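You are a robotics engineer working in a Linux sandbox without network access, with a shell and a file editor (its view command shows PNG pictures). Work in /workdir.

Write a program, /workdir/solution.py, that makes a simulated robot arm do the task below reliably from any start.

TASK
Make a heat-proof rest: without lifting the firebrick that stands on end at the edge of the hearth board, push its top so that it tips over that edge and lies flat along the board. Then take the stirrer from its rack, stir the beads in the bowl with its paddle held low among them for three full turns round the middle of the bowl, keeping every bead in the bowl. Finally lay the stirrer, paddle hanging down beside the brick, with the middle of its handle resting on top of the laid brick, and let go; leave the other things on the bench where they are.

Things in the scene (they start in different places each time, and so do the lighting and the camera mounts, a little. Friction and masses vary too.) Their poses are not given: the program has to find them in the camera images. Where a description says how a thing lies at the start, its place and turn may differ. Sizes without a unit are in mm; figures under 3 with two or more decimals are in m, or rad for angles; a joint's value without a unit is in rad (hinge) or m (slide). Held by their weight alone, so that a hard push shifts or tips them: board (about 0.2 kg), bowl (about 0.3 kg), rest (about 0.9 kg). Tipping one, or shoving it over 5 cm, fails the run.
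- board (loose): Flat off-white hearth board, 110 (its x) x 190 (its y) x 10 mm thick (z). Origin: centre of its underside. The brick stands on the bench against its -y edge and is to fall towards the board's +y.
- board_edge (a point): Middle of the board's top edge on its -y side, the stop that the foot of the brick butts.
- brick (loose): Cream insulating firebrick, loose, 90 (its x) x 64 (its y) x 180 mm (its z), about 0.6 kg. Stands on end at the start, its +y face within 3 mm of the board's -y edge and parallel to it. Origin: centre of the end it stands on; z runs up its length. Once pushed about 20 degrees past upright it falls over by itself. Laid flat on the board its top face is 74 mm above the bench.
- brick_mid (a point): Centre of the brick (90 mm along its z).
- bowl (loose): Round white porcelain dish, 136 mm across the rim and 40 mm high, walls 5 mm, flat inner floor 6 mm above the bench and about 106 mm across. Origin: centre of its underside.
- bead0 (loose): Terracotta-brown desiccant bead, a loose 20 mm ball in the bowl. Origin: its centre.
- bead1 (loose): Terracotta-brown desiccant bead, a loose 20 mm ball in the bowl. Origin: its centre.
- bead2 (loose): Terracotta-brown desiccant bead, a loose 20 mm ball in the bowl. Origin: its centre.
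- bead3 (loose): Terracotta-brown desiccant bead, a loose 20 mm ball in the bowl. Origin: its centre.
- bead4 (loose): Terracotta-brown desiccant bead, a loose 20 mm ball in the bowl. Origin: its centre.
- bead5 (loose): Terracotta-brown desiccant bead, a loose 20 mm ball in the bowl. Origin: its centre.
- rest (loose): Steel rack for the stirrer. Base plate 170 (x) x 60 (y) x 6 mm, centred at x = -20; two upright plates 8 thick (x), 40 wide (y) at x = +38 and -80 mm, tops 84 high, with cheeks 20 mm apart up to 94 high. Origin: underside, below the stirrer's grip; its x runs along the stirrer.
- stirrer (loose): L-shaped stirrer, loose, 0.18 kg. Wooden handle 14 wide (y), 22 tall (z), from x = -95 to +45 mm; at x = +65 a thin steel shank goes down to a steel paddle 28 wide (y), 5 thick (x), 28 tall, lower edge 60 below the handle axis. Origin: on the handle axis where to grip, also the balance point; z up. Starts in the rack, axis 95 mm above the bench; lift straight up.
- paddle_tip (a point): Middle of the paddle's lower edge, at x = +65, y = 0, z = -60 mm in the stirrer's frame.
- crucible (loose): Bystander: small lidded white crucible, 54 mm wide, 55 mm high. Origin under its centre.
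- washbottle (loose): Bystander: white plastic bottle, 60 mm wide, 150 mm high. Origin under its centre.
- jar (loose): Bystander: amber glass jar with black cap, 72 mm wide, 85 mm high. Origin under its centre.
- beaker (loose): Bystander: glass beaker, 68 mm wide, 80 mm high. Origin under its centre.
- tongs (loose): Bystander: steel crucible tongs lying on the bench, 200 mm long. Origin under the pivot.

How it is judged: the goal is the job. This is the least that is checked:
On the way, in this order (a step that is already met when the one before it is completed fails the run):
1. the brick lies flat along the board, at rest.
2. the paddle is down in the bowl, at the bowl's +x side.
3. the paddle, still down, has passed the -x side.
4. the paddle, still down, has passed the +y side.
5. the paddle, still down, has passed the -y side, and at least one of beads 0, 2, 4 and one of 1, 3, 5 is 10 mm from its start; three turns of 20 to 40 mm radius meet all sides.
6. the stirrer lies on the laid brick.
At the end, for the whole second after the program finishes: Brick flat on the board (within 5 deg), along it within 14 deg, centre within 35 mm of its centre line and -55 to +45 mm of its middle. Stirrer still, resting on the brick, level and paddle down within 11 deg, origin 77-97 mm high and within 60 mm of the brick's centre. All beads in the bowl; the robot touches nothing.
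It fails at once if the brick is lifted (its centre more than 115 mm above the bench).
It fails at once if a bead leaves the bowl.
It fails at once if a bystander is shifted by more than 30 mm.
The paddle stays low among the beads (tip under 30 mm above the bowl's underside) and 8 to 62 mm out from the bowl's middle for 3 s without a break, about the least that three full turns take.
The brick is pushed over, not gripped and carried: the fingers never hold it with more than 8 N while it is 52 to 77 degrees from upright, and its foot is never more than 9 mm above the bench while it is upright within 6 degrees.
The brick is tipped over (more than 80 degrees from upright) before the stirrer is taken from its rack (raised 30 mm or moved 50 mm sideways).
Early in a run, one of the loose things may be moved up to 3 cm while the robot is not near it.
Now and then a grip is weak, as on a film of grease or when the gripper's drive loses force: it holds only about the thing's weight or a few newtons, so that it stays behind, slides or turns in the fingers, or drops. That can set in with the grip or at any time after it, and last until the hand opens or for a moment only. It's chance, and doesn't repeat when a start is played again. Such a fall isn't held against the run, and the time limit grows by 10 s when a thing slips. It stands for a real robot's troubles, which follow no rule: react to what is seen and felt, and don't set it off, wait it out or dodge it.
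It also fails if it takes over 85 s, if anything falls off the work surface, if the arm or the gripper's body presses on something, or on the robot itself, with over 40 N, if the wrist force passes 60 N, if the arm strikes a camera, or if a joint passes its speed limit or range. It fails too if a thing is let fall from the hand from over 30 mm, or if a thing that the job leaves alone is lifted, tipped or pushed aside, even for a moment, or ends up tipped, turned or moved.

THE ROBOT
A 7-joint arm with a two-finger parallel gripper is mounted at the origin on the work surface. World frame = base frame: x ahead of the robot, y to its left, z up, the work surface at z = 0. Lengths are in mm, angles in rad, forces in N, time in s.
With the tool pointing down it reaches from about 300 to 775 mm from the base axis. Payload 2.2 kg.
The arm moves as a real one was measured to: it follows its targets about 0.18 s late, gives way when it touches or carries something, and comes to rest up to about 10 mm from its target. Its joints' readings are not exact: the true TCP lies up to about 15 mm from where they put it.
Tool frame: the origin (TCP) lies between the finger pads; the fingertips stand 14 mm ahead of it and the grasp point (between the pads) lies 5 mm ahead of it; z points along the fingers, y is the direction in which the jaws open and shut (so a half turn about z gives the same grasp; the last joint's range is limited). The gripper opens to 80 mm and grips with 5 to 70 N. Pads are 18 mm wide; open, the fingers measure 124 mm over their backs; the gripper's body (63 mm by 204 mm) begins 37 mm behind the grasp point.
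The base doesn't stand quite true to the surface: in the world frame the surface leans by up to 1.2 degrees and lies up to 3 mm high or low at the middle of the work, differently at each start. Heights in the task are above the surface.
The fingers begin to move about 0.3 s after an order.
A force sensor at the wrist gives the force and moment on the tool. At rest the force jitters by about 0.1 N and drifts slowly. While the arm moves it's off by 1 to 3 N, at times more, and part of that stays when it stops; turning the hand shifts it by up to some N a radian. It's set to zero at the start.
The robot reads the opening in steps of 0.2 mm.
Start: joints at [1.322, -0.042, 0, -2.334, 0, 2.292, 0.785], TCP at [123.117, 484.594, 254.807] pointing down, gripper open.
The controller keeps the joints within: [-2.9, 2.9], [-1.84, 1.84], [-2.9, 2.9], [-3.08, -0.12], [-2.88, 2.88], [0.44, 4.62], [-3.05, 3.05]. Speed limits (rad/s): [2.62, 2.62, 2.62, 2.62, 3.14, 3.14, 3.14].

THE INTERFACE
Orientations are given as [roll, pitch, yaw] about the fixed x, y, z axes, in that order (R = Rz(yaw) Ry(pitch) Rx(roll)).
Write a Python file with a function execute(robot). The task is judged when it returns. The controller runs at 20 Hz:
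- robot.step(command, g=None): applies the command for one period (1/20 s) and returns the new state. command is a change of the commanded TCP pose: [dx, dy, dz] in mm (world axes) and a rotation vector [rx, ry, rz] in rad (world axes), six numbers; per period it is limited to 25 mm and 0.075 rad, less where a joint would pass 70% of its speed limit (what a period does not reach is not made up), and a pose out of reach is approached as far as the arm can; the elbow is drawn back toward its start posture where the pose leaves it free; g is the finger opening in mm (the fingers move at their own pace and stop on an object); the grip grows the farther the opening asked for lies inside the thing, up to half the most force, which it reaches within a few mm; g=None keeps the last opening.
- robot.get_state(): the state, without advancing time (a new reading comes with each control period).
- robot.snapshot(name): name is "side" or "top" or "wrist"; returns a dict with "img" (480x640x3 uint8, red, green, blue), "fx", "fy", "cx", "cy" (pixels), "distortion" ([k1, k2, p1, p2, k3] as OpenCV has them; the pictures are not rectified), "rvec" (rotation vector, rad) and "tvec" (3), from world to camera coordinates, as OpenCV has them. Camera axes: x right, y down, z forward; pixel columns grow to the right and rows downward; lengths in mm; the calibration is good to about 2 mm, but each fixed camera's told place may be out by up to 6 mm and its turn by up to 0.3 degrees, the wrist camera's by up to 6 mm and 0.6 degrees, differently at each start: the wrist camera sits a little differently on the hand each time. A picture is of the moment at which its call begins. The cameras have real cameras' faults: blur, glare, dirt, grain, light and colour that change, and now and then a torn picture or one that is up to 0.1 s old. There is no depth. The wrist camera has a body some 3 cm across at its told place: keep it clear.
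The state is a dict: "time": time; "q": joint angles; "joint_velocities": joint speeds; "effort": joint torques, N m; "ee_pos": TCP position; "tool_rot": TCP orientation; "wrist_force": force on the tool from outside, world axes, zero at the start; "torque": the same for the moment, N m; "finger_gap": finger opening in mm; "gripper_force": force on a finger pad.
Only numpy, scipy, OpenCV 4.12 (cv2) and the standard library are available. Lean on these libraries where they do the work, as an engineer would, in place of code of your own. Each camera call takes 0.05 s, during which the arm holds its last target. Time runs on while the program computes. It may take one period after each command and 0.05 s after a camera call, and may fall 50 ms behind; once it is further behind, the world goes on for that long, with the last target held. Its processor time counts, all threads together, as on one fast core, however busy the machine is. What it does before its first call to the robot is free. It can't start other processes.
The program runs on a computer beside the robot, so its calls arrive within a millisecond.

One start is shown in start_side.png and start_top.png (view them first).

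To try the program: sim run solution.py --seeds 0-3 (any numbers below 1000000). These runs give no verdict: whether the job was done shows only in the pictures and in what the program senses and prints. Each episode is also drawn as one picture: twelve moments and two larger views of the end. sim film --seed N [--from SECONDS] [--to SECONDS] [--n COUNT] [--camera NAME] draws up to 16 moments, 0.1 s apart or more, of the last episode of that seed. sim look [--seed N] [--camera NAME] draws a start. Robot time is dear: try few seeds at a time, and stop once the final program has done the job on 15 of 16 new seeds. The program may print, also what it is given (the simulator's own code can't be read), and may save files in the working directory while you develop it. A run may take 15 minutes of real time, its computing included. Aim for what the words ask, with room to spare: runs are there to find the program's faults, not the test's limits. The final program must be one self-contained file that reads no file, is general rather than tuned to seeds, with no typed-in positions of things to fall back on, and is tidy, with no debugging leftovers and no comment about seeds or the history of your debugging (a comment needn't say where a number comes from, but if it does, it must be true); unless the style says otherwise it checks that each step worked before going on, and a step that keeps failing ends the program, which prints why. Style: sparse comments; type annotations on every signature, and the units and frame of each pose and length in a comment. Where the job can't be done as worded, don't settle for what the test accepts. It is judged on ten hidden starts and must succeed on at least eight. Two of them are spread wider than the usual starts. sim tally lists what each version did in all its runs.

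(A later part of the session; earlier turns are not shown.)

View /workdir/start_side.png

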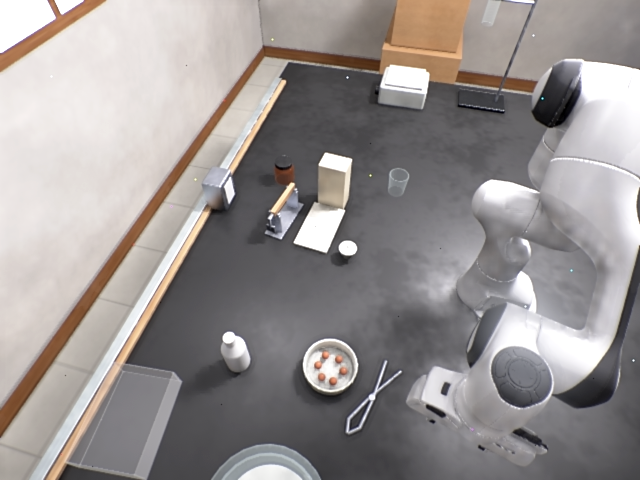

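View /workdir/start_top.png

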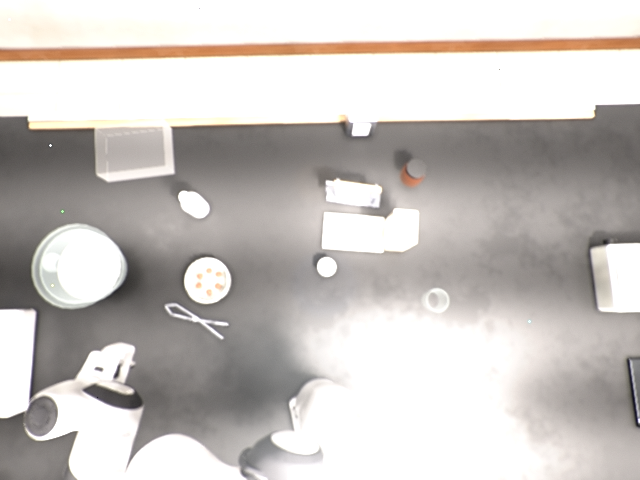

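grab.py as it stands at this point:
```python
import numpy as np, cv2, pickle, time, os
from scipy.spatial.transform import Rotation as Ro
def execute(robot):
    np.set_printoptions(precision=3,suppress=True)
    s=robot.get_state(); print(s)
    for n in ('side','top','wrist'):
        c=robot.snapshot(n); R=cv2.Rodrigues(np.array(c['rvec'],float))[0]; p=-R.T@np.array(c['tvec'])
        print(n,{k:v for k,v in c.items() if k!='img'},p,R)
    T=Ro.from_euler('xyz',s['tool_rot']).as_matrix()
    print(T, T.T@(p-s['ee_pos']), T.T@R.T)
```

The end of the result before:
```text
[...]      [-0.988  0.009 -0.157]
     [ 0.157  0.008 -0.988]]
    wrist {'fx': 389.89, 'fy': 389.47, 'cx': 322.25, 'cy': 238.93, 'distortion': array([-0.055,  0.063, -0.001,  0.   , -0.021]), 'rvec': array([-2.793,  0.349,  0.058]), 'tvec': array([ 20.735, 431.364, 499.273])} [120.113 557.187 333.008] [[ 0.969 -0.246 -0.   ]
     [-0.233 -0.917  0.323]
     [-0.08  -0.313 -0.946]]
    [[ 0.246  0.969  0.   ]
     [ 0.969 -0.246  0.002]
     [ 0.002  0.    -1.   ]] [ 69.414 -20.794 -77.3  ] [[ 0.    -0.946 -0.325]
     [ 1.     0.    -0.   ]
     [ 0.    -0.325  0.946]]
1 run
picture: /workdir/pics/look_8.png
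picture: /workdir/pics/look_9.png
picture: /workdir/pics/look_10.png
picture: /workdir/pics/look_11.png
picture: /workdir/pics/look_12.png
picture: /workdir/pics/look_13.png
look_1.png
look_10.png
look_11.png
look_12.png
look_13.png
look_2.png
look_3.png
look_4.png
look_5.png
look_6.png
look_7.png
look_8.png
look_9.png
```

```bash
cd /workdir; cat > mont.py <<'E'
import cv2,numpy as np,sys
def mont(I,out='m.png',n=3):
    I=list(I)
    while len(I)%n: I.append(np.zeros_like(I[0]))
    cv2.imwrite(out,np.vstack([np.hstack(I[i:i+n]) for i in range(0,len(I),n)]))
if __name__=='__main__': mont([cv2.imread(f) for f in sys.argv[1:]])
E
python3 mont.py pics/look_{8..13}.png
```

View /workdir/m.png

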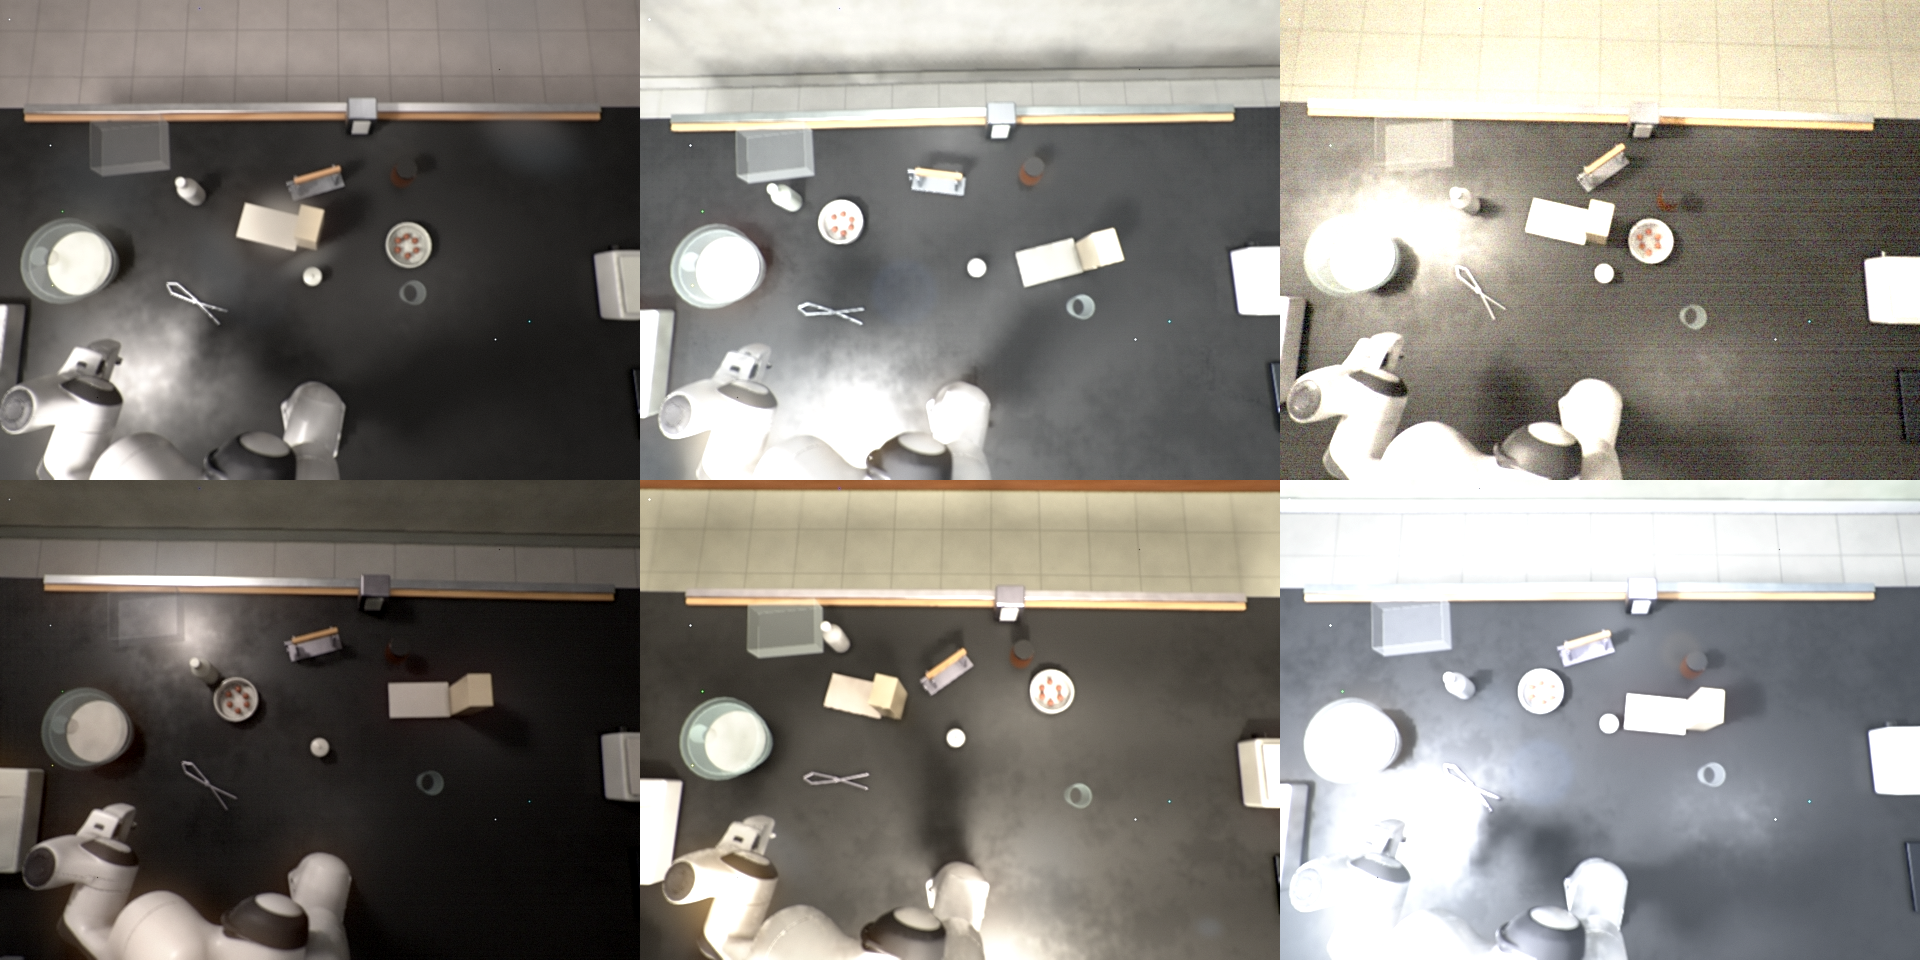

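```bash
cd /workdir; cat > grab.py <<'E'
import numpy as np, cv2, pickle
from scipy.spatial.transform import Rotation as Ro
def execute(robot):
    s=robot.get_state(); D={'state':s}
    for n in ('side','top','wrist'):
        D[n]=[robot.snapshot(n) for _ in range(3)]
    c=D['wrist'][0]; R=cv2.Rodrigues(np.array(c['rvec'],float))[0]; p=-R.T@np.array(c['tvec'])
    T=Ro.from_euler('xyz',s['tool_rot']).as_matrix()
    tag='%d'%abs(D['top'][0]['tvec'][1]*1000)
    print(tag, (T.T@(p-s['ee_pos'])).round(2), Ro.from_matrix(T.T@R.T).as_rotvec().round(4))
    pickle.dump(D,open(f'd/s{tag}.pk','wb'))
E
sim run grab.py --seeds 0-15 | grep -v -e peaks -e printed | paste - - | tee g.log; awk '/^seed/{gsub(":","",$2); system("mv d/s"$6".pk d/start"$2".pk")}' g.log; ls d
python3 -c "
import pickle,numpy as np,cv2
from mont import mont
D=[pickle.load(open(f'd/start{i}.pk','rb')) for i in range(16)]
med=lambda L:np.median([c['img'] for c in L],0).astype('uint8')[...,::-1]
mont([med(d['wrist'])[300:] for d in D],'m.png',3)
mont([cv2.resize(med(d['top'])[90:370,130:530],None,fx=1.2,fy=1.2) for d in D],'m2.png',4)
"
```

View /workdir/m.png

View /workdir/m2.png

```text
seed 0: ran (1.75 s)	    497543 [ 69.41 -20.79 -77.3 ] [-0.2595 -0.2596  1.5549]
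seed 1: ran (1.75 s)	    494495 [ 69.41 -20.81 -77.32] [-0.2595 -0.2597  1.555 ]
seed 2: ran (1.75 s)	    499001 [ 69.4  -20.78 -77.3 ] [-0.2596 -0.2597  1.555 ]
seed 3: ran (1.75 s)	    475202 [ 69.41 -20.8  -77.3 ] [-0.2596 -0.2596  1.5549]
seed 4: ran (1.75 s)	    498081 [ 69.4  -20.79 -77.29] [-0.2596 -0.2597  1.555 ]
seed 5: ran (1.75 s)	    486532 [ 69.43 -20.79 -77.32] [-0.2595 -0.2596  1.555 ]
seed 6: ran (1.75 s)	    500569 [ 69.41 -20.82 -77.29] [-0.2596 -0.2597  1.555 ]
seed 7: ran (1.75 s)	    490933 [ 69.43 -20.83 -77.34] [-0.2595 -0.2596  1.555 ]
seed 8: ran (1.75 s)	    493802 [ 69.4  -20.84 -77.28] [-0.2596 -0.2597  1.5549]
seed 9: ran (1.75 s)	    505539 [ 69.38 -20.76 -77.25] [-0.2596 -0.2598  1.5551]
seed 10: ran (1.75 s)	    473753 [ 69.4  -20.8  -77.32] [-0.2595 -0.2596  1.555 ]
seed 11: ran (1.75 s)	    490544 [ 69.43 -20.82 -77.33] [-0.2595 -0.2596  1.555 ]
seed 12: ran (1.75 s)	    493135 [ 69.41 -20.8  -77.31] [-0.2596 -0.2596  1.5549]
seed 13: ran (1.75 s)	    493018 [ 69.4  -20.8  -77.29] [-0.2596 -0.2597  1.555 ]
seed 14: ran (1.75 s)	    472602 [ 69.4  -20.86 -77.31] [-0.2596 -0.2596  1.5548]
seed 15: ran (1.75 s)	    481339 [ 69.41 -20.83 -77.29] [-0.2596 -0.2597  1.5549]
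16 run	
start0.pk
start1.pk
start10.pk
start11.pk
start12.pk
start13.pk
start14.pk
start15.pk
start2.pk
start3.pk
start4.pk
start5.pk
start6.pk
start7.pk
start8.pk
start9.pk
```

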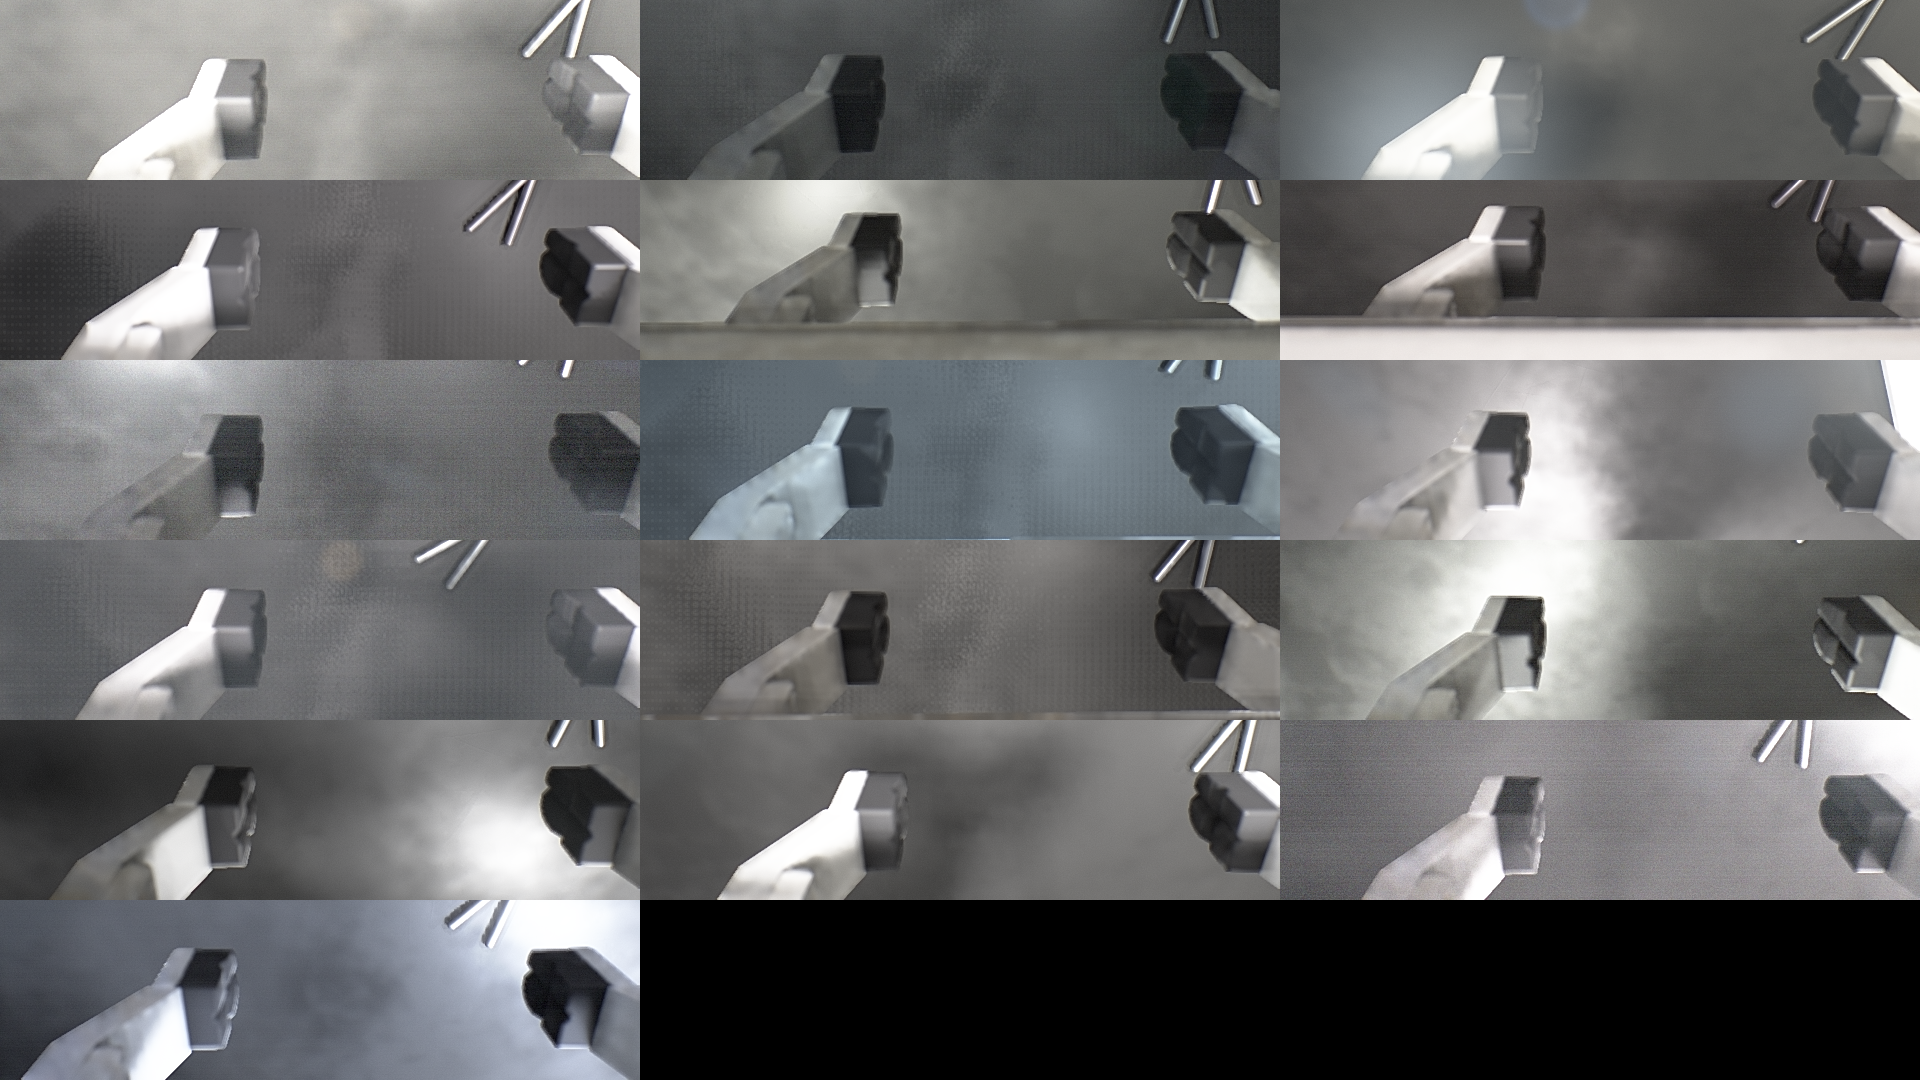

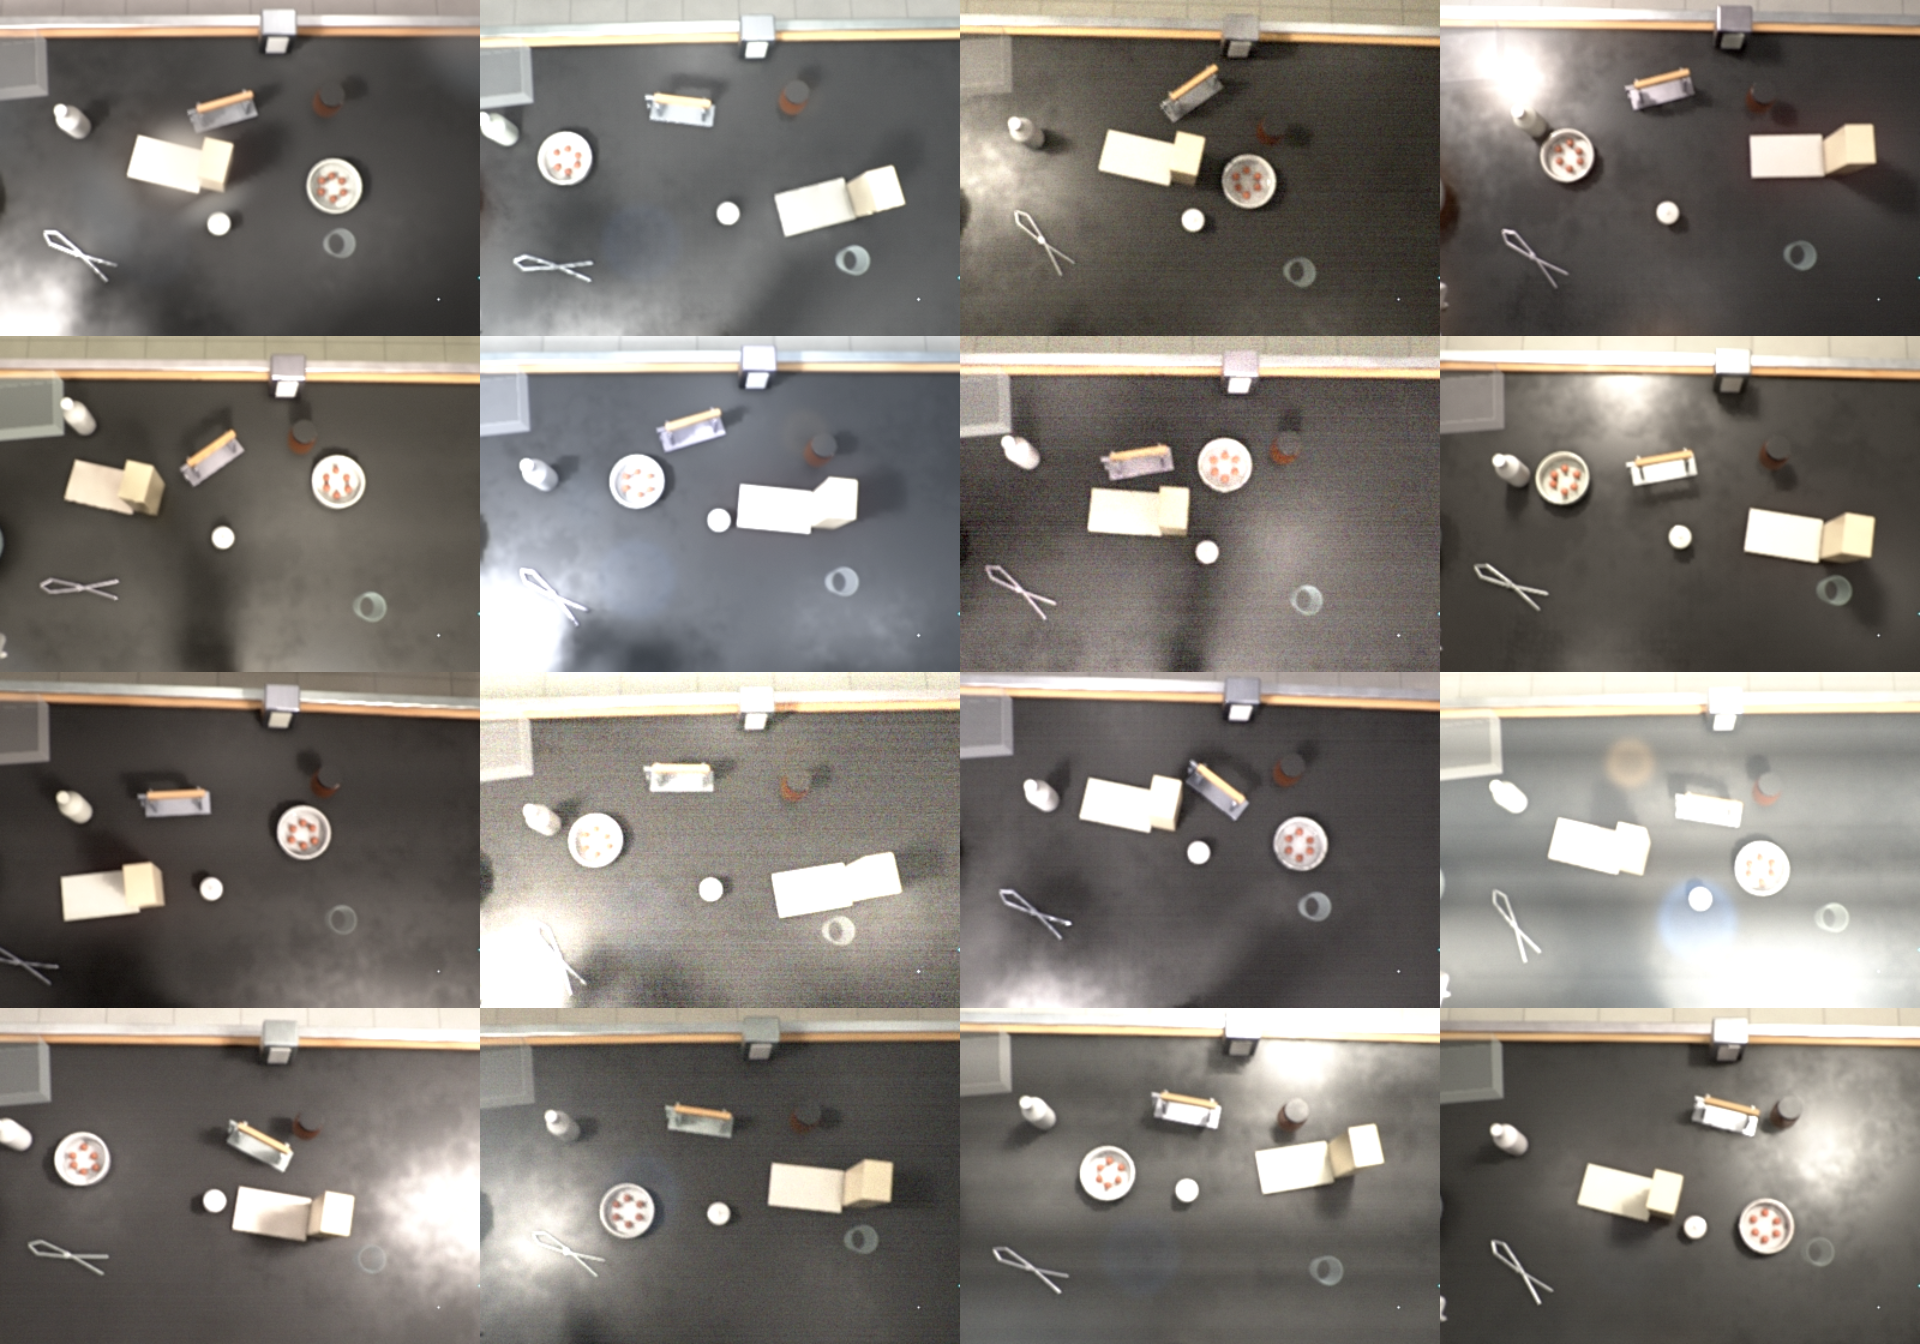

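```bash
cd /workdir; cat > p1.py <<'E'
"""Tip the firebrick onto its board, stir the beads, and lay the stirrer on the brick.

Lengths are in mm, angles in rad, forces in N and times in s. A pose is a 4x4 matrix from
a thing's own frame to the world (robot base) frame, unless a comment names another frame.
"""
from __future__ import annotations

from typing import Any, Callable, NamedTuple, Sequence

import cv2
import numpy as np
from scipy.optimize import least_squares
from scipy.spatial.transform import Rotation

Array = np.ndarray


class Failure(Exception):
    """A step that could not be done."""


# ---------------------------------------------------------------- geometry

def pose(xyz: Sequence[float] = (0, 0, 0), yaw: float = 0.0, pitch: float = 0.0, roll: float = 0.0) -> Array:
    out = np.eye(4)
    out[:3, :3] = Rotation.from_euler("xyz", [roll, pitch, yaw]).as_matrix()
    out[:3, 3] = xyz
    return out


def apply(frame: Array, points: Any) -> Array:
    return np.asarray(points, float) @ frame[:3, :3].T + frame[:3, 3]


def yaw_of(frame: Array) -> float:
    return float(np.arctan2(frame[1, 0], frame[0, 0]))


def wrap(angle: float) -> float:
    return (angle + np.pi) % (2 * np.pi) - np.pi


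def rectangle(x0: float, x1: float, y0: float, y1: float, z: float) -> Array:
    """Closed anticlockwise outline whose last side is the one at y0."""
    return np.array([[x1, y0, z], [x1, y1, z], [x0, y1, z], [x0, y0, z], [x1, y0, z]], float)


def ring(radius: float, z: float) -> Array:
    a = np.linspace(0, 2 * np.pi, 49)
    return np.column_stack([radius * np.cos(a), radius * np.sin(a), np.full_like(a, z)])


def sample(line: Array, spacing: float) -> tuple[Array, Array]:
    """Points along a polyline, and the unit tangents there."""
    lengths = np.linalg.norm(np.diff(line, axis=0), axis=1)
    ends = np.cumsum(lengths)
    s = np.arange(spacing / 2, ends[-1], spacing)
    i = np.searchsorted(ends, s)
    tangents = (line[i + 1] - line[i]) / lengths[i, None]
    return line[i + 1] - tangents * (ends[i] - s)[:, None], tangents


# ---------------------------------------------------------------- vision

class View:
    """The median of a few pictures from one standing camera."""

    def __init__(self, shots: list[dict], mount: Array | None = None) -> None:
        # mount: pose of the true camera in the told camera's frame
        last = shots[-1]
        stack = [s["img"] for s in shots]
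        if len(stack) == 3:
            stack = [np.clip(stack[2], np.minimum(*stack[:2]), np.maximum(*stack[:2]))]
        self.img = stack[-1].astype(np.float32)
        self.focal = np.array([last["fx"], last["fy"]])
        self.centre = np.array([last["cx"], last["cy"]])
        self.distortion = np.asarray(last["distortion"], float)
        told = np.eye(4)
        told[:3, :3] = Rotation.from_rotvec(last["rvec"]).as_matrix()
        told[:3, 3] = last["tvec"]
        self.from_world = told if mount is None else np.linalg.inv(mount) @ told
        self.eye = np.linalg.inv(self.from_world)[:3, 3]

    def project(self, points: Array) -> Array:
        """World points to pixels; much quicker than cv2.projectPoints, which also builds Jacobians."""
        p = apply(self.from_world, points)
        depth = np.maximum(p[..., 2], 1.0)
        x, y = p[..., 0] / depth, p[..., 1] / depth
        k1, k2, p1, p2, k3 = self.distortion
        r2 = np.minimum(x * x + y * y, 1.5)
        radial = 1 + r2 * (k1 + r2 * (k2 + r2 * k3))
        u = x * radial + 2 * p1 * x * y + p2 * (r2 + 2 * x * x)
        v = y * radial + 2 * p2 * x * y + p1 * (r2 + 2 * y * y)
        return np.stack([u, v], -1) * self.focal + self.centre


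def lookup(image: Array, pixels: Array) -> Array:
    return cv2.remap(image, pixels.astype(np.float32), None, cv2.INTER_LINEAR, borderMode=cv2.BORDER_REPLICATE)


LIGHT = (0.33, 0.34, 0.33)  # weights of red, green and blue
WARM = (1.5, -0.5, -1.0)


class Outline(NamedTuple):
    """A level, anticlockwise edge (mm, thing's frame) with more of the tint inside than outside."""
    line: Array
    tint: tuple[float, float, float] = LIGHT


OUTLINES = {
    "hearth": [Outline(rectangle(-55, 55, -95, 95, 10)[:4]), Outline(rectangle(-45, 45, -160, -96, 180))],
    "bowl": [Outline(ring(68, 40))],
    "rack": [Outline(rectangle(-105, 65, -30, 30, 6)), Outline(rectangle(-95, 45, -9, 9, 98), WARM),
             Outline(rectangle(-95, 65, -8, 8, 102))],
    "crucible": [Outline(ring(27, 46))],
    "washbottle": [Outline(ring(30, z)) for z in (0, 55, 105)] + [Outline(ring(14, 148))],
    "jar": [Outline(ring(35, z), WARM) for z in (5, 35)],
    "beaker": [Outline(ring(34, z)) for z in (5, 80)],
}


def outline_scores(view: View, unclaimed: Array, outlines: list[Outline], xs: Array, ys: Array,
                   yaws: Array) -> Array:
    """Edge agreement, up to 1, of a thing on the bench at every [yaw, y, x] (world)."""
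    cell = xs[1] - xs[0]
    gx, gy = np.meshgrid(xs, ys)
    scores = np.zeros((len(yaws), *gx.shape), np.float32)
    count = 0
    for line, tint in outlines:
        pixels = view.project(np.dstack([gx, gy, np.full_like(gx, line[0, 2])]))
        plan = lookup(cv2.GaussianBlur(view.img @ np.float32(tint), (0, 0), 1.0), pixels)
        grad = [cv2.Sobel(plan, cv2.CV_32F, *order, scale=1 / 8) for order in ((1, 0), (0, 1))]
        seen = cv2.remap(unclaimed, pixels.astype(np.float32), None, cv2.INTER_NEAREST)
        grad = [g * seen / (np.hypot(*grad) + 6) for g in grad]
        points, tangents = sample(line, cell)
        count += len(points)
        half = int(np.linalg.norm(points[:, :2], axis=1).max() / cell) + 2
        for k, yaw in enumerate(yaws):
            turn = pose(yaw=yaw)
            col, row = (np.rint(apply(turn, points)[:, :2] / cell).astype(int) + half).T
            along = apply(turn, tangents)
            for g, inward in zip(grad, (-along[:, 1], along[:, 0])):
                kernel = np.zeros((2 * half + 1,) * 2, np.float32)
                np.add.at(kernel, (row, col), inward)
                scores[k] += cv2.filter2D(g, -1, kernel, borderType=cv2.BORDER_CONSTANT)
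    return scores / count


def survey(views: list[View]) -> dict[str, tuple[Array, float]]:
    """Rough pose and score of every thing within the arm's reach, from the fixed cameras."""
    xs, ys = np.arange(160.0, 860.0, 4), np.arange(-600.0, 600.0, 4)  # mm, world
    gx, gy = np.meshgrid(xs, ys)
    vacant = (np.hypot(gx, gy) > 280) & (np.hypot(gx, gy) < 860) & (gx < 790) & (np.abs(gy) < 520)
    unclaimed = [np.ones(v.img.shape[:2], np.float32) for v in views]
    slack = np.ones((3, 3), np.uint8)
    found = {}
    for name, outlines in OUTLINES.items():
        yaws = np.radians(np.arange(-180, 180, 6)) if name in ("hearth", "rack") else np.zeros(1)
        scores = sum(np.array([cv2.dilate(s, slack) for s in outline_scores(v, u, outlines, xs, ys, yaws)])
                     for v, u in zip(views, unclaimed)) / len(views)
        scores = np.array([cv2.blur(s, (3, 3)) for s in scores]) * vacant
        k, row, col = np.unravel_index(scores.argmax(), scores.shape)
        place = pose((xs[col], ys[row], 0), yaws[k])
        found[name] = place, float(scores.max())
        for line, _ in outlines:
            solid = apply(place, np.vstack([line, line * (1, 1, 0)]))
            for view, mask in zip(views, unclaimed):
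                hull = cv2.convexHull(np.rint(view.project(solid)).astype(np.int32))
                cv2.fillConvexPoly(mask, hull, 0)
                cv2.polylines(mask, [hull], True, 0, 7)
    return found
E
cat > t1.py <<'E'
import pickle,time,sys,glob
from p1 import *
from mont import mont
cv2.setNumThreads(1)
I=[];J=[]
for i in range(16):
    D=pickle.load(open(f'd/start{i}.pk','rb')); t=time.time()
    V=[View(D['top']),View(D['side'])]; F=survey(V)
    print(i,'%.1fs'%(time.time()-t),' '.join('%s %d,%d,%d %.2f'%(n[:4],p[0,3],p[1,3],np.degrees(yaw_of(p)),s) for n,(p,s) in F.items()))
    for v,L,(a,b) in zip(V,(I,J),((90,130),(110,120))):
        im=cv2.resize(v.img.astype('uint8')[...,::-1],None,fx=1.2,fy=1.2)
        for k,(n,(p,s)) in enumerate(F.items()):
            for l,_ in OUTLINES[n]: cv2.polylines(im,[np.int32(v.project(apply(p,l))*1.2+.5)],False,[(0,255,0),(0,0,255),(255,0,0),(255,0,255),(0,200,200),(0,255,0),(0,0,255)][k])
        L.append(im[int(a*1.2):int(a*1.2)+336,int(b*1.2):int(b*1.2)+480])
mont(I,'m.png',4);mont(J,'m2.png',4)
E
python3 t1.py
```

View /workdir/m.png

```text
0 4.8s hear 540,136,-12 0.74 bowl 476,-284,0 0.78 rack 672,8,108 0.62 cruc 384,4,0 0.88 wash 644,372,0 0.58 jar 700,-280,0 0.38 beak 332,-288,0 0.37
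1 4.6s hear 424,-284,12 0.80 bowl 560,364,0 0.87 rack 692,76,84 0.54 cruc 408,-56,0 0.88 wash 636,516,0 0.43 jar 708,-236,0 0.43 beak 284,-368,0 0.39
2 4.4s hear 564,116,-12 0.81 bowl 500,-172,0 0.69 rack 728,-8,126 0.71 cruc 396,-28,0 0.89 wash 616,404,0 0.47 jar 636,-232,0 0.36 beak 272,-296,0 0.37
3 4.4s hear 548,-304,0 0.81 bowl 536,272,0 0.87 rack 720,52,108 0.63 cruc 392,12,0 0.88 wash 620,372,0 0.31 jar 700,-232,0 0.37 beak 292,-324,0 0.37
4 4.4s hear 580,340,-12 0.80 bowl 592,-284,0 0.83 rack 648,64,126 0.66 cruc 444,16,0 0.90 wash 756,404,0 0.59 jar 712,-192,0 0.42 beak 276,-356,0 0.32
5 4.7s hear 508,-192,-6 0.74 bowl 580,168,0 0.86 rack 716,40,108 0.61 cruc 472,-40,0 0.69 wash 596,412,0 0.58 jar 656,-308,0 0.40 beak 316,-344,0 0.40
6 4.5s hear 516,140,-6 0.76 bowl 636,-112,0 0.73 rack 644,128,102 0.67 cruc 408,-68,0 0.87 wash 660,412,0 0.61 jar 680,-272,0 0.42 beak 292,-316,0 0.33
7 4.6s hear 452,-292,-6 0.80 bowl 588,284,0 0.87 rack 624,44,102 0.73 cruc 440,-24,0 0.90 wash 604,408,0 0.46 jar 668,-268,0 0.36 beak 316,-404,0 0.38
8 4.5s hear 376,296,6 0.79 bowl 548,-224,0 0.86 rack 620,128,96 0.70 cruc 396,8,0 0.83 wash 592,360,0 0.60 jar 684,-280,0 0.37 beak 328,-316,0 0.28
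9 4.6s hear 404,-276,6 0.69 bowl 536,284,0 0.77 rack 704,80,89 0.42 cruc 404,-12,0 0.82 wash 592,416,0 0.58 jar 672,-244,0 0.43 beak 292,-328,0 0.36
10 4.6s hear 596,168,-6 0.72 bowl 500,-308,0 0.76 rack 652,-80,53 0.52 cruc 472,-44,0 0.87 wash 608,360,0 0.60 jar 692,-280,0 0.40 beak 340,-344,0 0.39
11 4.6s hear 520,220,-12 0.67 bowl 452,-236,0 0.73 rack 612,-128,-102 0.29 cruc 376,-76,0 0.77 wash 644,420,0 0.52 jar 660,-260,0 0.30 beak 328,-408,0 0.29
12 4.6s hear 432,-132,-6 0.72 bowl 564,360,0 0.87 rack 624,-88,59 0.65 cruc 460,20,0 0.69 wash 624,516,0 0.30 jar 668,-228,0 0.27 beak 316,-184,0 0.21
13 4.7s hear 492,-264,-6 0.78 bowl 432,200,0 0.83 rack 676,28,78 0.63 cruc 420,-32,0 0.89 wash 652,368,0 0.54 jar 668,-260,0 0.34 beak 352,-392,0 0.35
14 4.6s hear 540,-296,12 0.82 bowl 512,188,0 0.85 rack 692,8,84 0.63 cruc 468,-12,0 0.88 wash 660,368,0 0.42 jar 672,-288,0 0.25 beak 276,-368,0 0.29
15 4.4s hear 472,136,-12 0.77 bowl 388,-244,0 0.82 rack 684,-124,78 0.58 cruc 376,-60,0 0.73 wash 600,416,0 0.52 jar 684,-296,0 0.15 beak 320,-364,0 0.24
```

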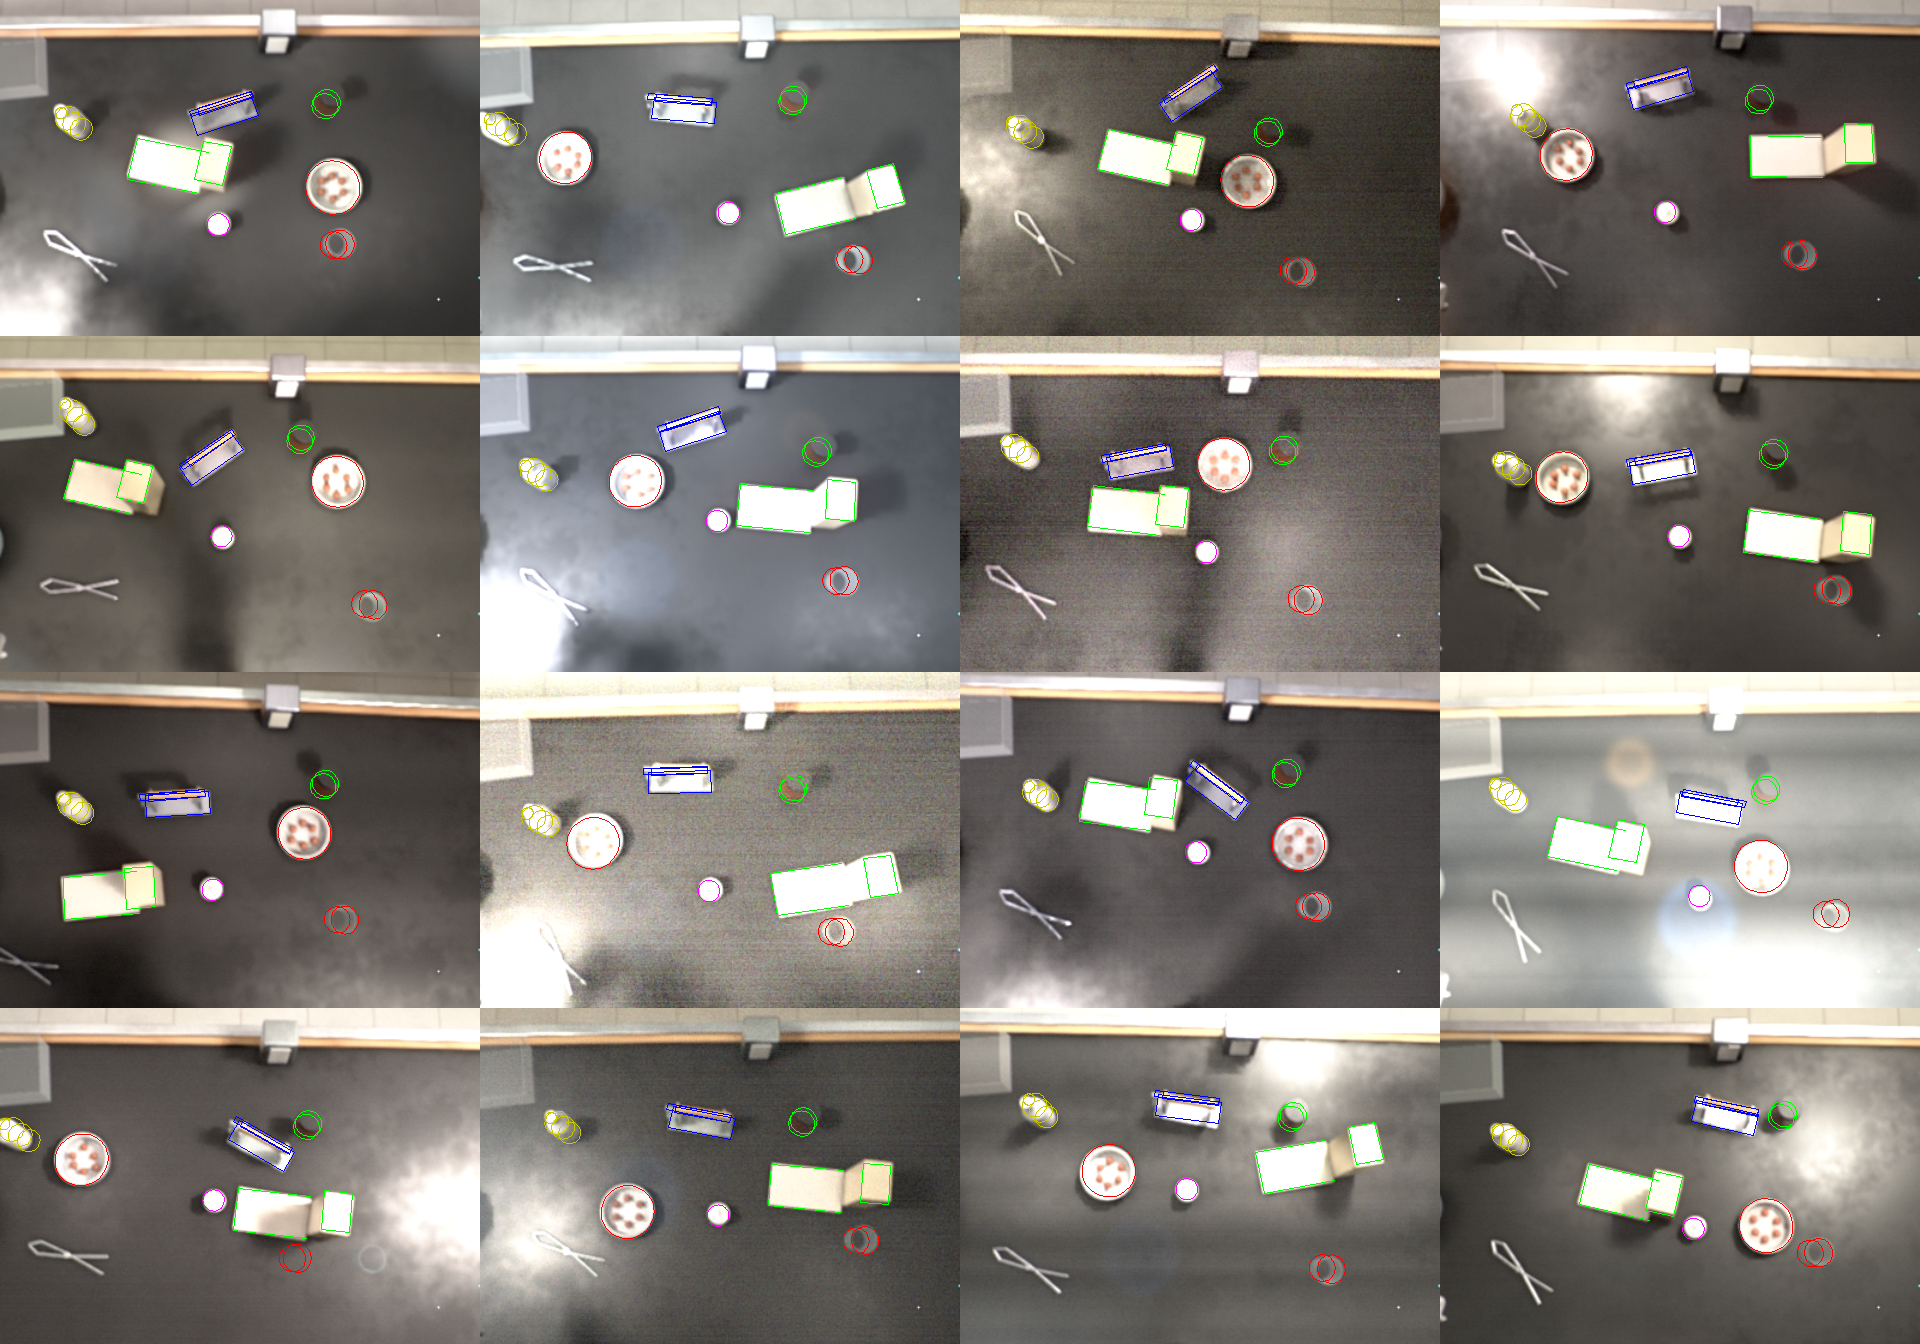

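```bash
cd /workdir; python3 - <<'E'
s=open('p1.py').read()
a=s.index("        points, tangents = sample(line, cell)"); b=s.index("    return scores / count")
s=s[:a]+'''        points, tangents = sample(line, 10)
        count += len(points)
        pad = int(np.linalg.norm(points[:, :2], axis=1).max() / cell) + 2
        grad = [np.pad(g, pad) for g in grad]
        for score, yaw in zip(scores, yaws):
            turn = pose(yaw=yaw)
            cells = np.rint(apply(turn, points)[:, :2] / cell).astype(int) + pad
            heading = None
            for (col, row), (tx, ty, _) in zip(cells, apply(turn, tangents)):
                if heading != (tx, ty):
                    heading, inward = (tx, ty), cv2.addWeighted(grad[0], -ty, grad[1], tx, 0)
                score += inward[row:row + len(ys), col:col + len(xs)]
'''+s[b:]
s=s.replace('[Outline(ring(34, z)) for z in (5, 80)]','[Outline(ring(34, 5)), Outline(ring(37, 80)), Outline(ring(28, 80)[::-1])]')
s=s.replace("np.arange(-600.0, 600.0, 4)","np.arange(-620.0, 620.0, 4)").replace("np.abs(gy) < 520","np.abs(gy) < 560").replace("(np.hypot(gx, gy) < 860) & (gx < 790)","(gx < 800)")
open('p1.py','w').write(s)
E
python3 t1.py
cat > p3.py <<'E'


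# ---------------------------------------------------------------- motion

PERIOD = 0.05
DOWN = pose(roll=np.pi)  # the tool's frame in the hand's frame, which is at the TCP with z up


class Arm:
    """Smooth moves of the hand; `aim` is [x, y, z, yaw, pitch, roll] of the hand in the world."""

    def __init__(self, robot: Any) -> None:
        self.robot = robot
        self.opening = 80.0  # mm
        self.aim = self.coordinates(self.hand())

    def hand(self) -> Array:
        state = self.robot.get_state()
        return pose(state["ee_pos"], *state["tool_rot"][::-1]) @ DOWN

    @staticmethod
    def wrist_angle(hand: Array) -> float:
        """Roughly the last joint's angle at this hand pose."""
        return wrap(np.arctan2(hand[1, 3], hand[0, 3]) + np.pi / 4 - yaw_of(hand))

    def coordinates(self, hand: Array) -> Array:
        """The yaw is unwrapped so that straight moves keep the last joint in its range."""
        roll, pitch, _ = Rotation.from_matrix(hand[:3, :3]).as_euler("xyz")
        yaw = np.arctan2(hand[1, 3], hand[0, 3]) + np.pi / 4 - self.wrist_angle(hand)
        return np.array([*hand[:3, 3], yaw, pitch, roll])

    def step(self, aim: Array | None = None, trim: Array | float = 0.0) -> None:
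        """One period towards the aim; trim is a lasting extra shift and turn of the command."""
        aim = self.aim if aim is None else aim
        self.robot.step(difference(pose(aim[:3], *aim[3:]), self.aimed()) + trim, self.opening)
        self.aim = aim

    def aimed(self) -> Array:
        return pose(self.aim[:3], *self.aim[3:])

    def wait(self, seconds: float) -> None:
        for _ in range(round(seconds / PERIOD)):
            self.step()

    def move(self, hand: Array, speed: float = 400.0, stop: Callable[[], bool] | None = None) -> bool:
        """Straight move at a peak speed in mm/s; False if `stop` cut it short."""
        start = self.aim
        change = self.coordinates(hand) - start
        distance, angle = np.linalg.norm(change[:3]), np.linalg.norm(change[3:])
        seconds = max(1.5 * distance / speed, 1.5 * angle / 1.3, np.sqrt(6 * distance / 1200), PERIOD)
        for t in np.linspace(0, 1, int(np.ceil(seconds / PERIOD)) + 1)[1:]:
            self.step(start + change * t * t * (3 - 2 * t))
            if stop and stop():
                return False
        return True

    def settle(self, tolerance: float = 1.0) -> None:
        """Trim the command until the hand rests within tolerance (mm) of its aim."""
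        self.wait(0.25)
        for _ in range(24):
            error = difference(self.aimed(), self.hand())
            if np.linalg.norm(error[:3]) < tolerance and np.linalg.norm(error[3:]) < 0.012 * tolerance:
                break
            self.step(trim=0.14 * error)


def difference(goal: Array, start: Array) -> Array:
    """Shift (mm) and rotation vector from start to goal, in world axes."""
    turn = Rotation.from_matrix(goal[:3, :3] @ start[:3, :3].T).as_rotvec()
    return np.concatenate([goal[:3, 3] - start[:3, 3], turn])
E
cat > x1.py <<'E'

import pickle
def execute(robot):
    cv2.setNumThreads(1)
    D={};L=[]
    arm=Arm(robot); st=robot.step
    os_=arm.step
    def step(*a,**k):
        os_(*a,**k); s=robot.get_state(); L.append([s['time'],*arm.aim,*arm.coordinates(arm.hand()),*s['wrist_force'],*s['torque'],s['finger_gap'],s['gripper_force']])
    arm.step=step
    def snap(k,n='wrist'):
        D[k]=([robot.snapshot(n) for _ in range(3)],arm.hand()); return View(D[k][0])
    F=survey([snap('top','top'),snap('side','side')]); D['F']=F
    H=F['hearth'][0];R=F['rack'][0];B=F['bowl'][0]
    if np.sin(yaw_of(R))<0: R=R@pose((-40,0,0),np.pi)
    arm.move(H@pose((0,-90,310),np.pi/2)); arm.settle(); snap('h')
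    arm.opening=40
    arm.move(H@pose((0,-200,260),np.pi/2));arm.move(H@pose((0,-200,180),np.pi/2)); arm.settle(); snap('h2')
    arm.move(H@pose((0,-80,180),np.pi/2),90); arm.opening=80
    arm.move(H@pose((0,-30,260),np.pi/2)); arm.settle(); snap('laid')
    arm.move(R@pose((-50,-80,220))); arm.settle(); snap('r1')
    arm.move(R@pose((-50,40,220))); arm.settle(); snap('r2')
    arm.move(R@pose((0,0,150))); arm.settle(); snap('r3')
    arm.move(R@pose((0,0,98))); arm.settle(); snap('r4')
    arm.opening=0; arm.wait(1.5); snap('r5')
    arm.move(R@pose((0,0,240))); arm.settle(); snap('held')
    arm.move(B@pose(yaw=1.57)@pose((-65,0,240))); arm.settle(); snap('b')
    pickle.dump((D,np.array(L)),open('d/x%d.pk'%H[0,3],'wb'))
E
cat p1.py p3.py x1.py > dev.py; sim run dev.py --seeds 0-2; ls d pics
```

```text
0 0.8s hear 540,136,-12 0.75 bowl 476,-284,0 0.78 rack 672,8,108 0.63 cruc 384,4,0 0.88 wash 644,372,0 0.58 jar 700,-280,0 0.38 beak 332,-288,0 0.33
1 0.8s hear 420,-284,12 0.80 bowl 560,364,0 0.87 rack 692,80,84 0.54 cruc 408,-56,0 0.88 wash 636,528,0 0.59 jar 708,-236,0 0.42 beak 284,-360,0 0.35
2 0.7s hear 564,116,-12 0.82 bowl 500,-172,0 0.69 rack 728,-8,126 0.70 cruc 396,-28,0 0.89 wash 616,404,0 0.48 jar 636,-232,0 0.36 beak 272,-292,0 0.30
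3 0.7s hear 548,-304,0 0.81 bowl 536,272,0 0.87 rack 720,52,108 0.63 cruc 392,8,0 0.88 wash 620,372,0 0.32 jar 700,-232,0 0.37 beak 292,-320,0 0.34
4 0.7s hear 580,340,-12 0.80 bowl 592,-284,0 0.83 rack 648,64,126 0.65 cruc 444,16,0 0.90 wash 756,404,0 0.60 jar 712,-192,0 0.42 beak 276,-352,0 0.38
5 0.7s hear 508,-192,-6 0.75 bowl 580,168,0 0.86 rack 716,40,108 0.62 cruc 472,-40,0 0.71 wash 596,412,0 0.58 jar 656,-308,0 0.41 beak 316,-340,0 0.34
6 0.8s hear 516,140,-6 0.75 bowl 636,-112,0 0.73 rack 644,128,102 0.67 cruc 408,-68,0 0.87 wash 660,412,0 0.61 jar 680,-272,0 0.41 beak 292,-312,0 0.37
7 0.8s hear 452,-292,-6 0.81 bowl 588,284,0 0.86 rack 624,44,102 0.72 cruc 440,-24,0 0.90 wash 604,408,0 0.46 jar 668,-268,0 0.36 beak 316,-400,0 0.34
8 0.7s hear 376,296,6 0.80 bowl 548,-224,0 0.86 rack 620,128,96 0.69 cruc 396,8,0 0.84 wash 592,360,0 0.60 jar 684,-280,0 0.37 beak 328,-312,0 0.36
9 0.8s hear 404,-276,6 0.70 bowl 536,284,0 0.77 rack 704,80,89 0.42 cruc 404,-12,0 0.82 wash 592,416,0 0.58 jar 672,-240,0 0.43 beak 296,-324,0 0.32
10 0.8s hear 596,168,-6 0.72 bowl 500,-308,0 0.76 rack 652,-80,53 0.53 cruc 472,-44,0 0.87 wash 608,360,0 0.60 jar 692,-276,0 0.40 beak 340,-340,0 0.34
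11 0.7s hear 520,220,-12 0.67 bowl 452,-236,0 0.73 rack 612,-128,-102 0.30 cruc 376,-76,0 0.77 wash 644,420,0 0.52 jar 664,-260,0 0.30 beak 324,-404,0 0.32
12 0.8s hear 432,-132,-6 0.73 bowl 564,360,0 0.87 rack 624,-84,59 0.65 cruc 460,20,0 0.70 wash 624,540,0 0.57 jar 668,-228,0 0.27 beak 316,-368,0 0.20
13 0.6s hear 492,-264,-6 0.79 bowl 432,200,0 0.83 rack 676,28,78 0.64 cruc 420,-32,0 0.89 wash 652,368,0 0.54 jar 668,-260,0 0.34 beak 352,-388,0 0.30
14 0.7s hear 540,-296,12 0.82 bowl 512,188,0 0.85 rack 692,8,78 0.63 cruc 468,-12,0 0.88 wash 656,368,0 0.41 jar 672,-288,0 0.25 beak 276,-360,0 0.31
15 0.7s hear 472,140,-12 0.78 bowl 388,-244,0 0.82 rack 684,-124,78 0.57 cruc 376,-60,0 0.72 wash 600,416,0 0.51 jar 684,-296,0 0.15 beak 320,-364,0 0.29
seed 0: ran (28.12 s, 0.62 s of it while the program computed)
  peaks (forces smoothed over 0.04 s; joint_speed as a share of its limit): {'wrist_N': 3.31, 'joint_speed': 0.49}
seed 1: ran (29.62 s, 0.62 s of it while the program computed)
  peaks (forces smoothed over 0.04 s; joint_speed as a share of its limit): {'wrist_N': 3.2, 'joint_speed': 0.45}
seed 2: ran (28.34 s, 0.64 s of it while the program computed)
  peaks (forces smoothed over 0.04 s; joint_speed as a share of its limit): {'wrist_N': 26.09, 'joint_speed': 0.51}
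seed 0 drawn, picture: /workdir/pics/film_20_0.png
seed 1 drawn, picture: /workdir/pics/film_20_1.png
seed 2 drawn, picture: /workdir/pics/film_20_2.png
3 run
d:
start0.pk
start1.pk
start10.pk
start11.pk
start12.pk
start13.pk
start14.pk
start15.pk
start2.pk
start3.pk
start4.pk
start5.pk
start6.pk
start7.pk
start8.pk
start9.pk
x420.pk
x540.pk
x564.pk

pics:
film_20_0.png
film_20_1.png
film_20_2.png
look_1.png
look_10.png
look_11.png
look_12.png
look_13.png
look_2.png
look_3.png
look_4.png
look_5.png
look_6.png
look_7.png
look_8.png
look_9.png
```

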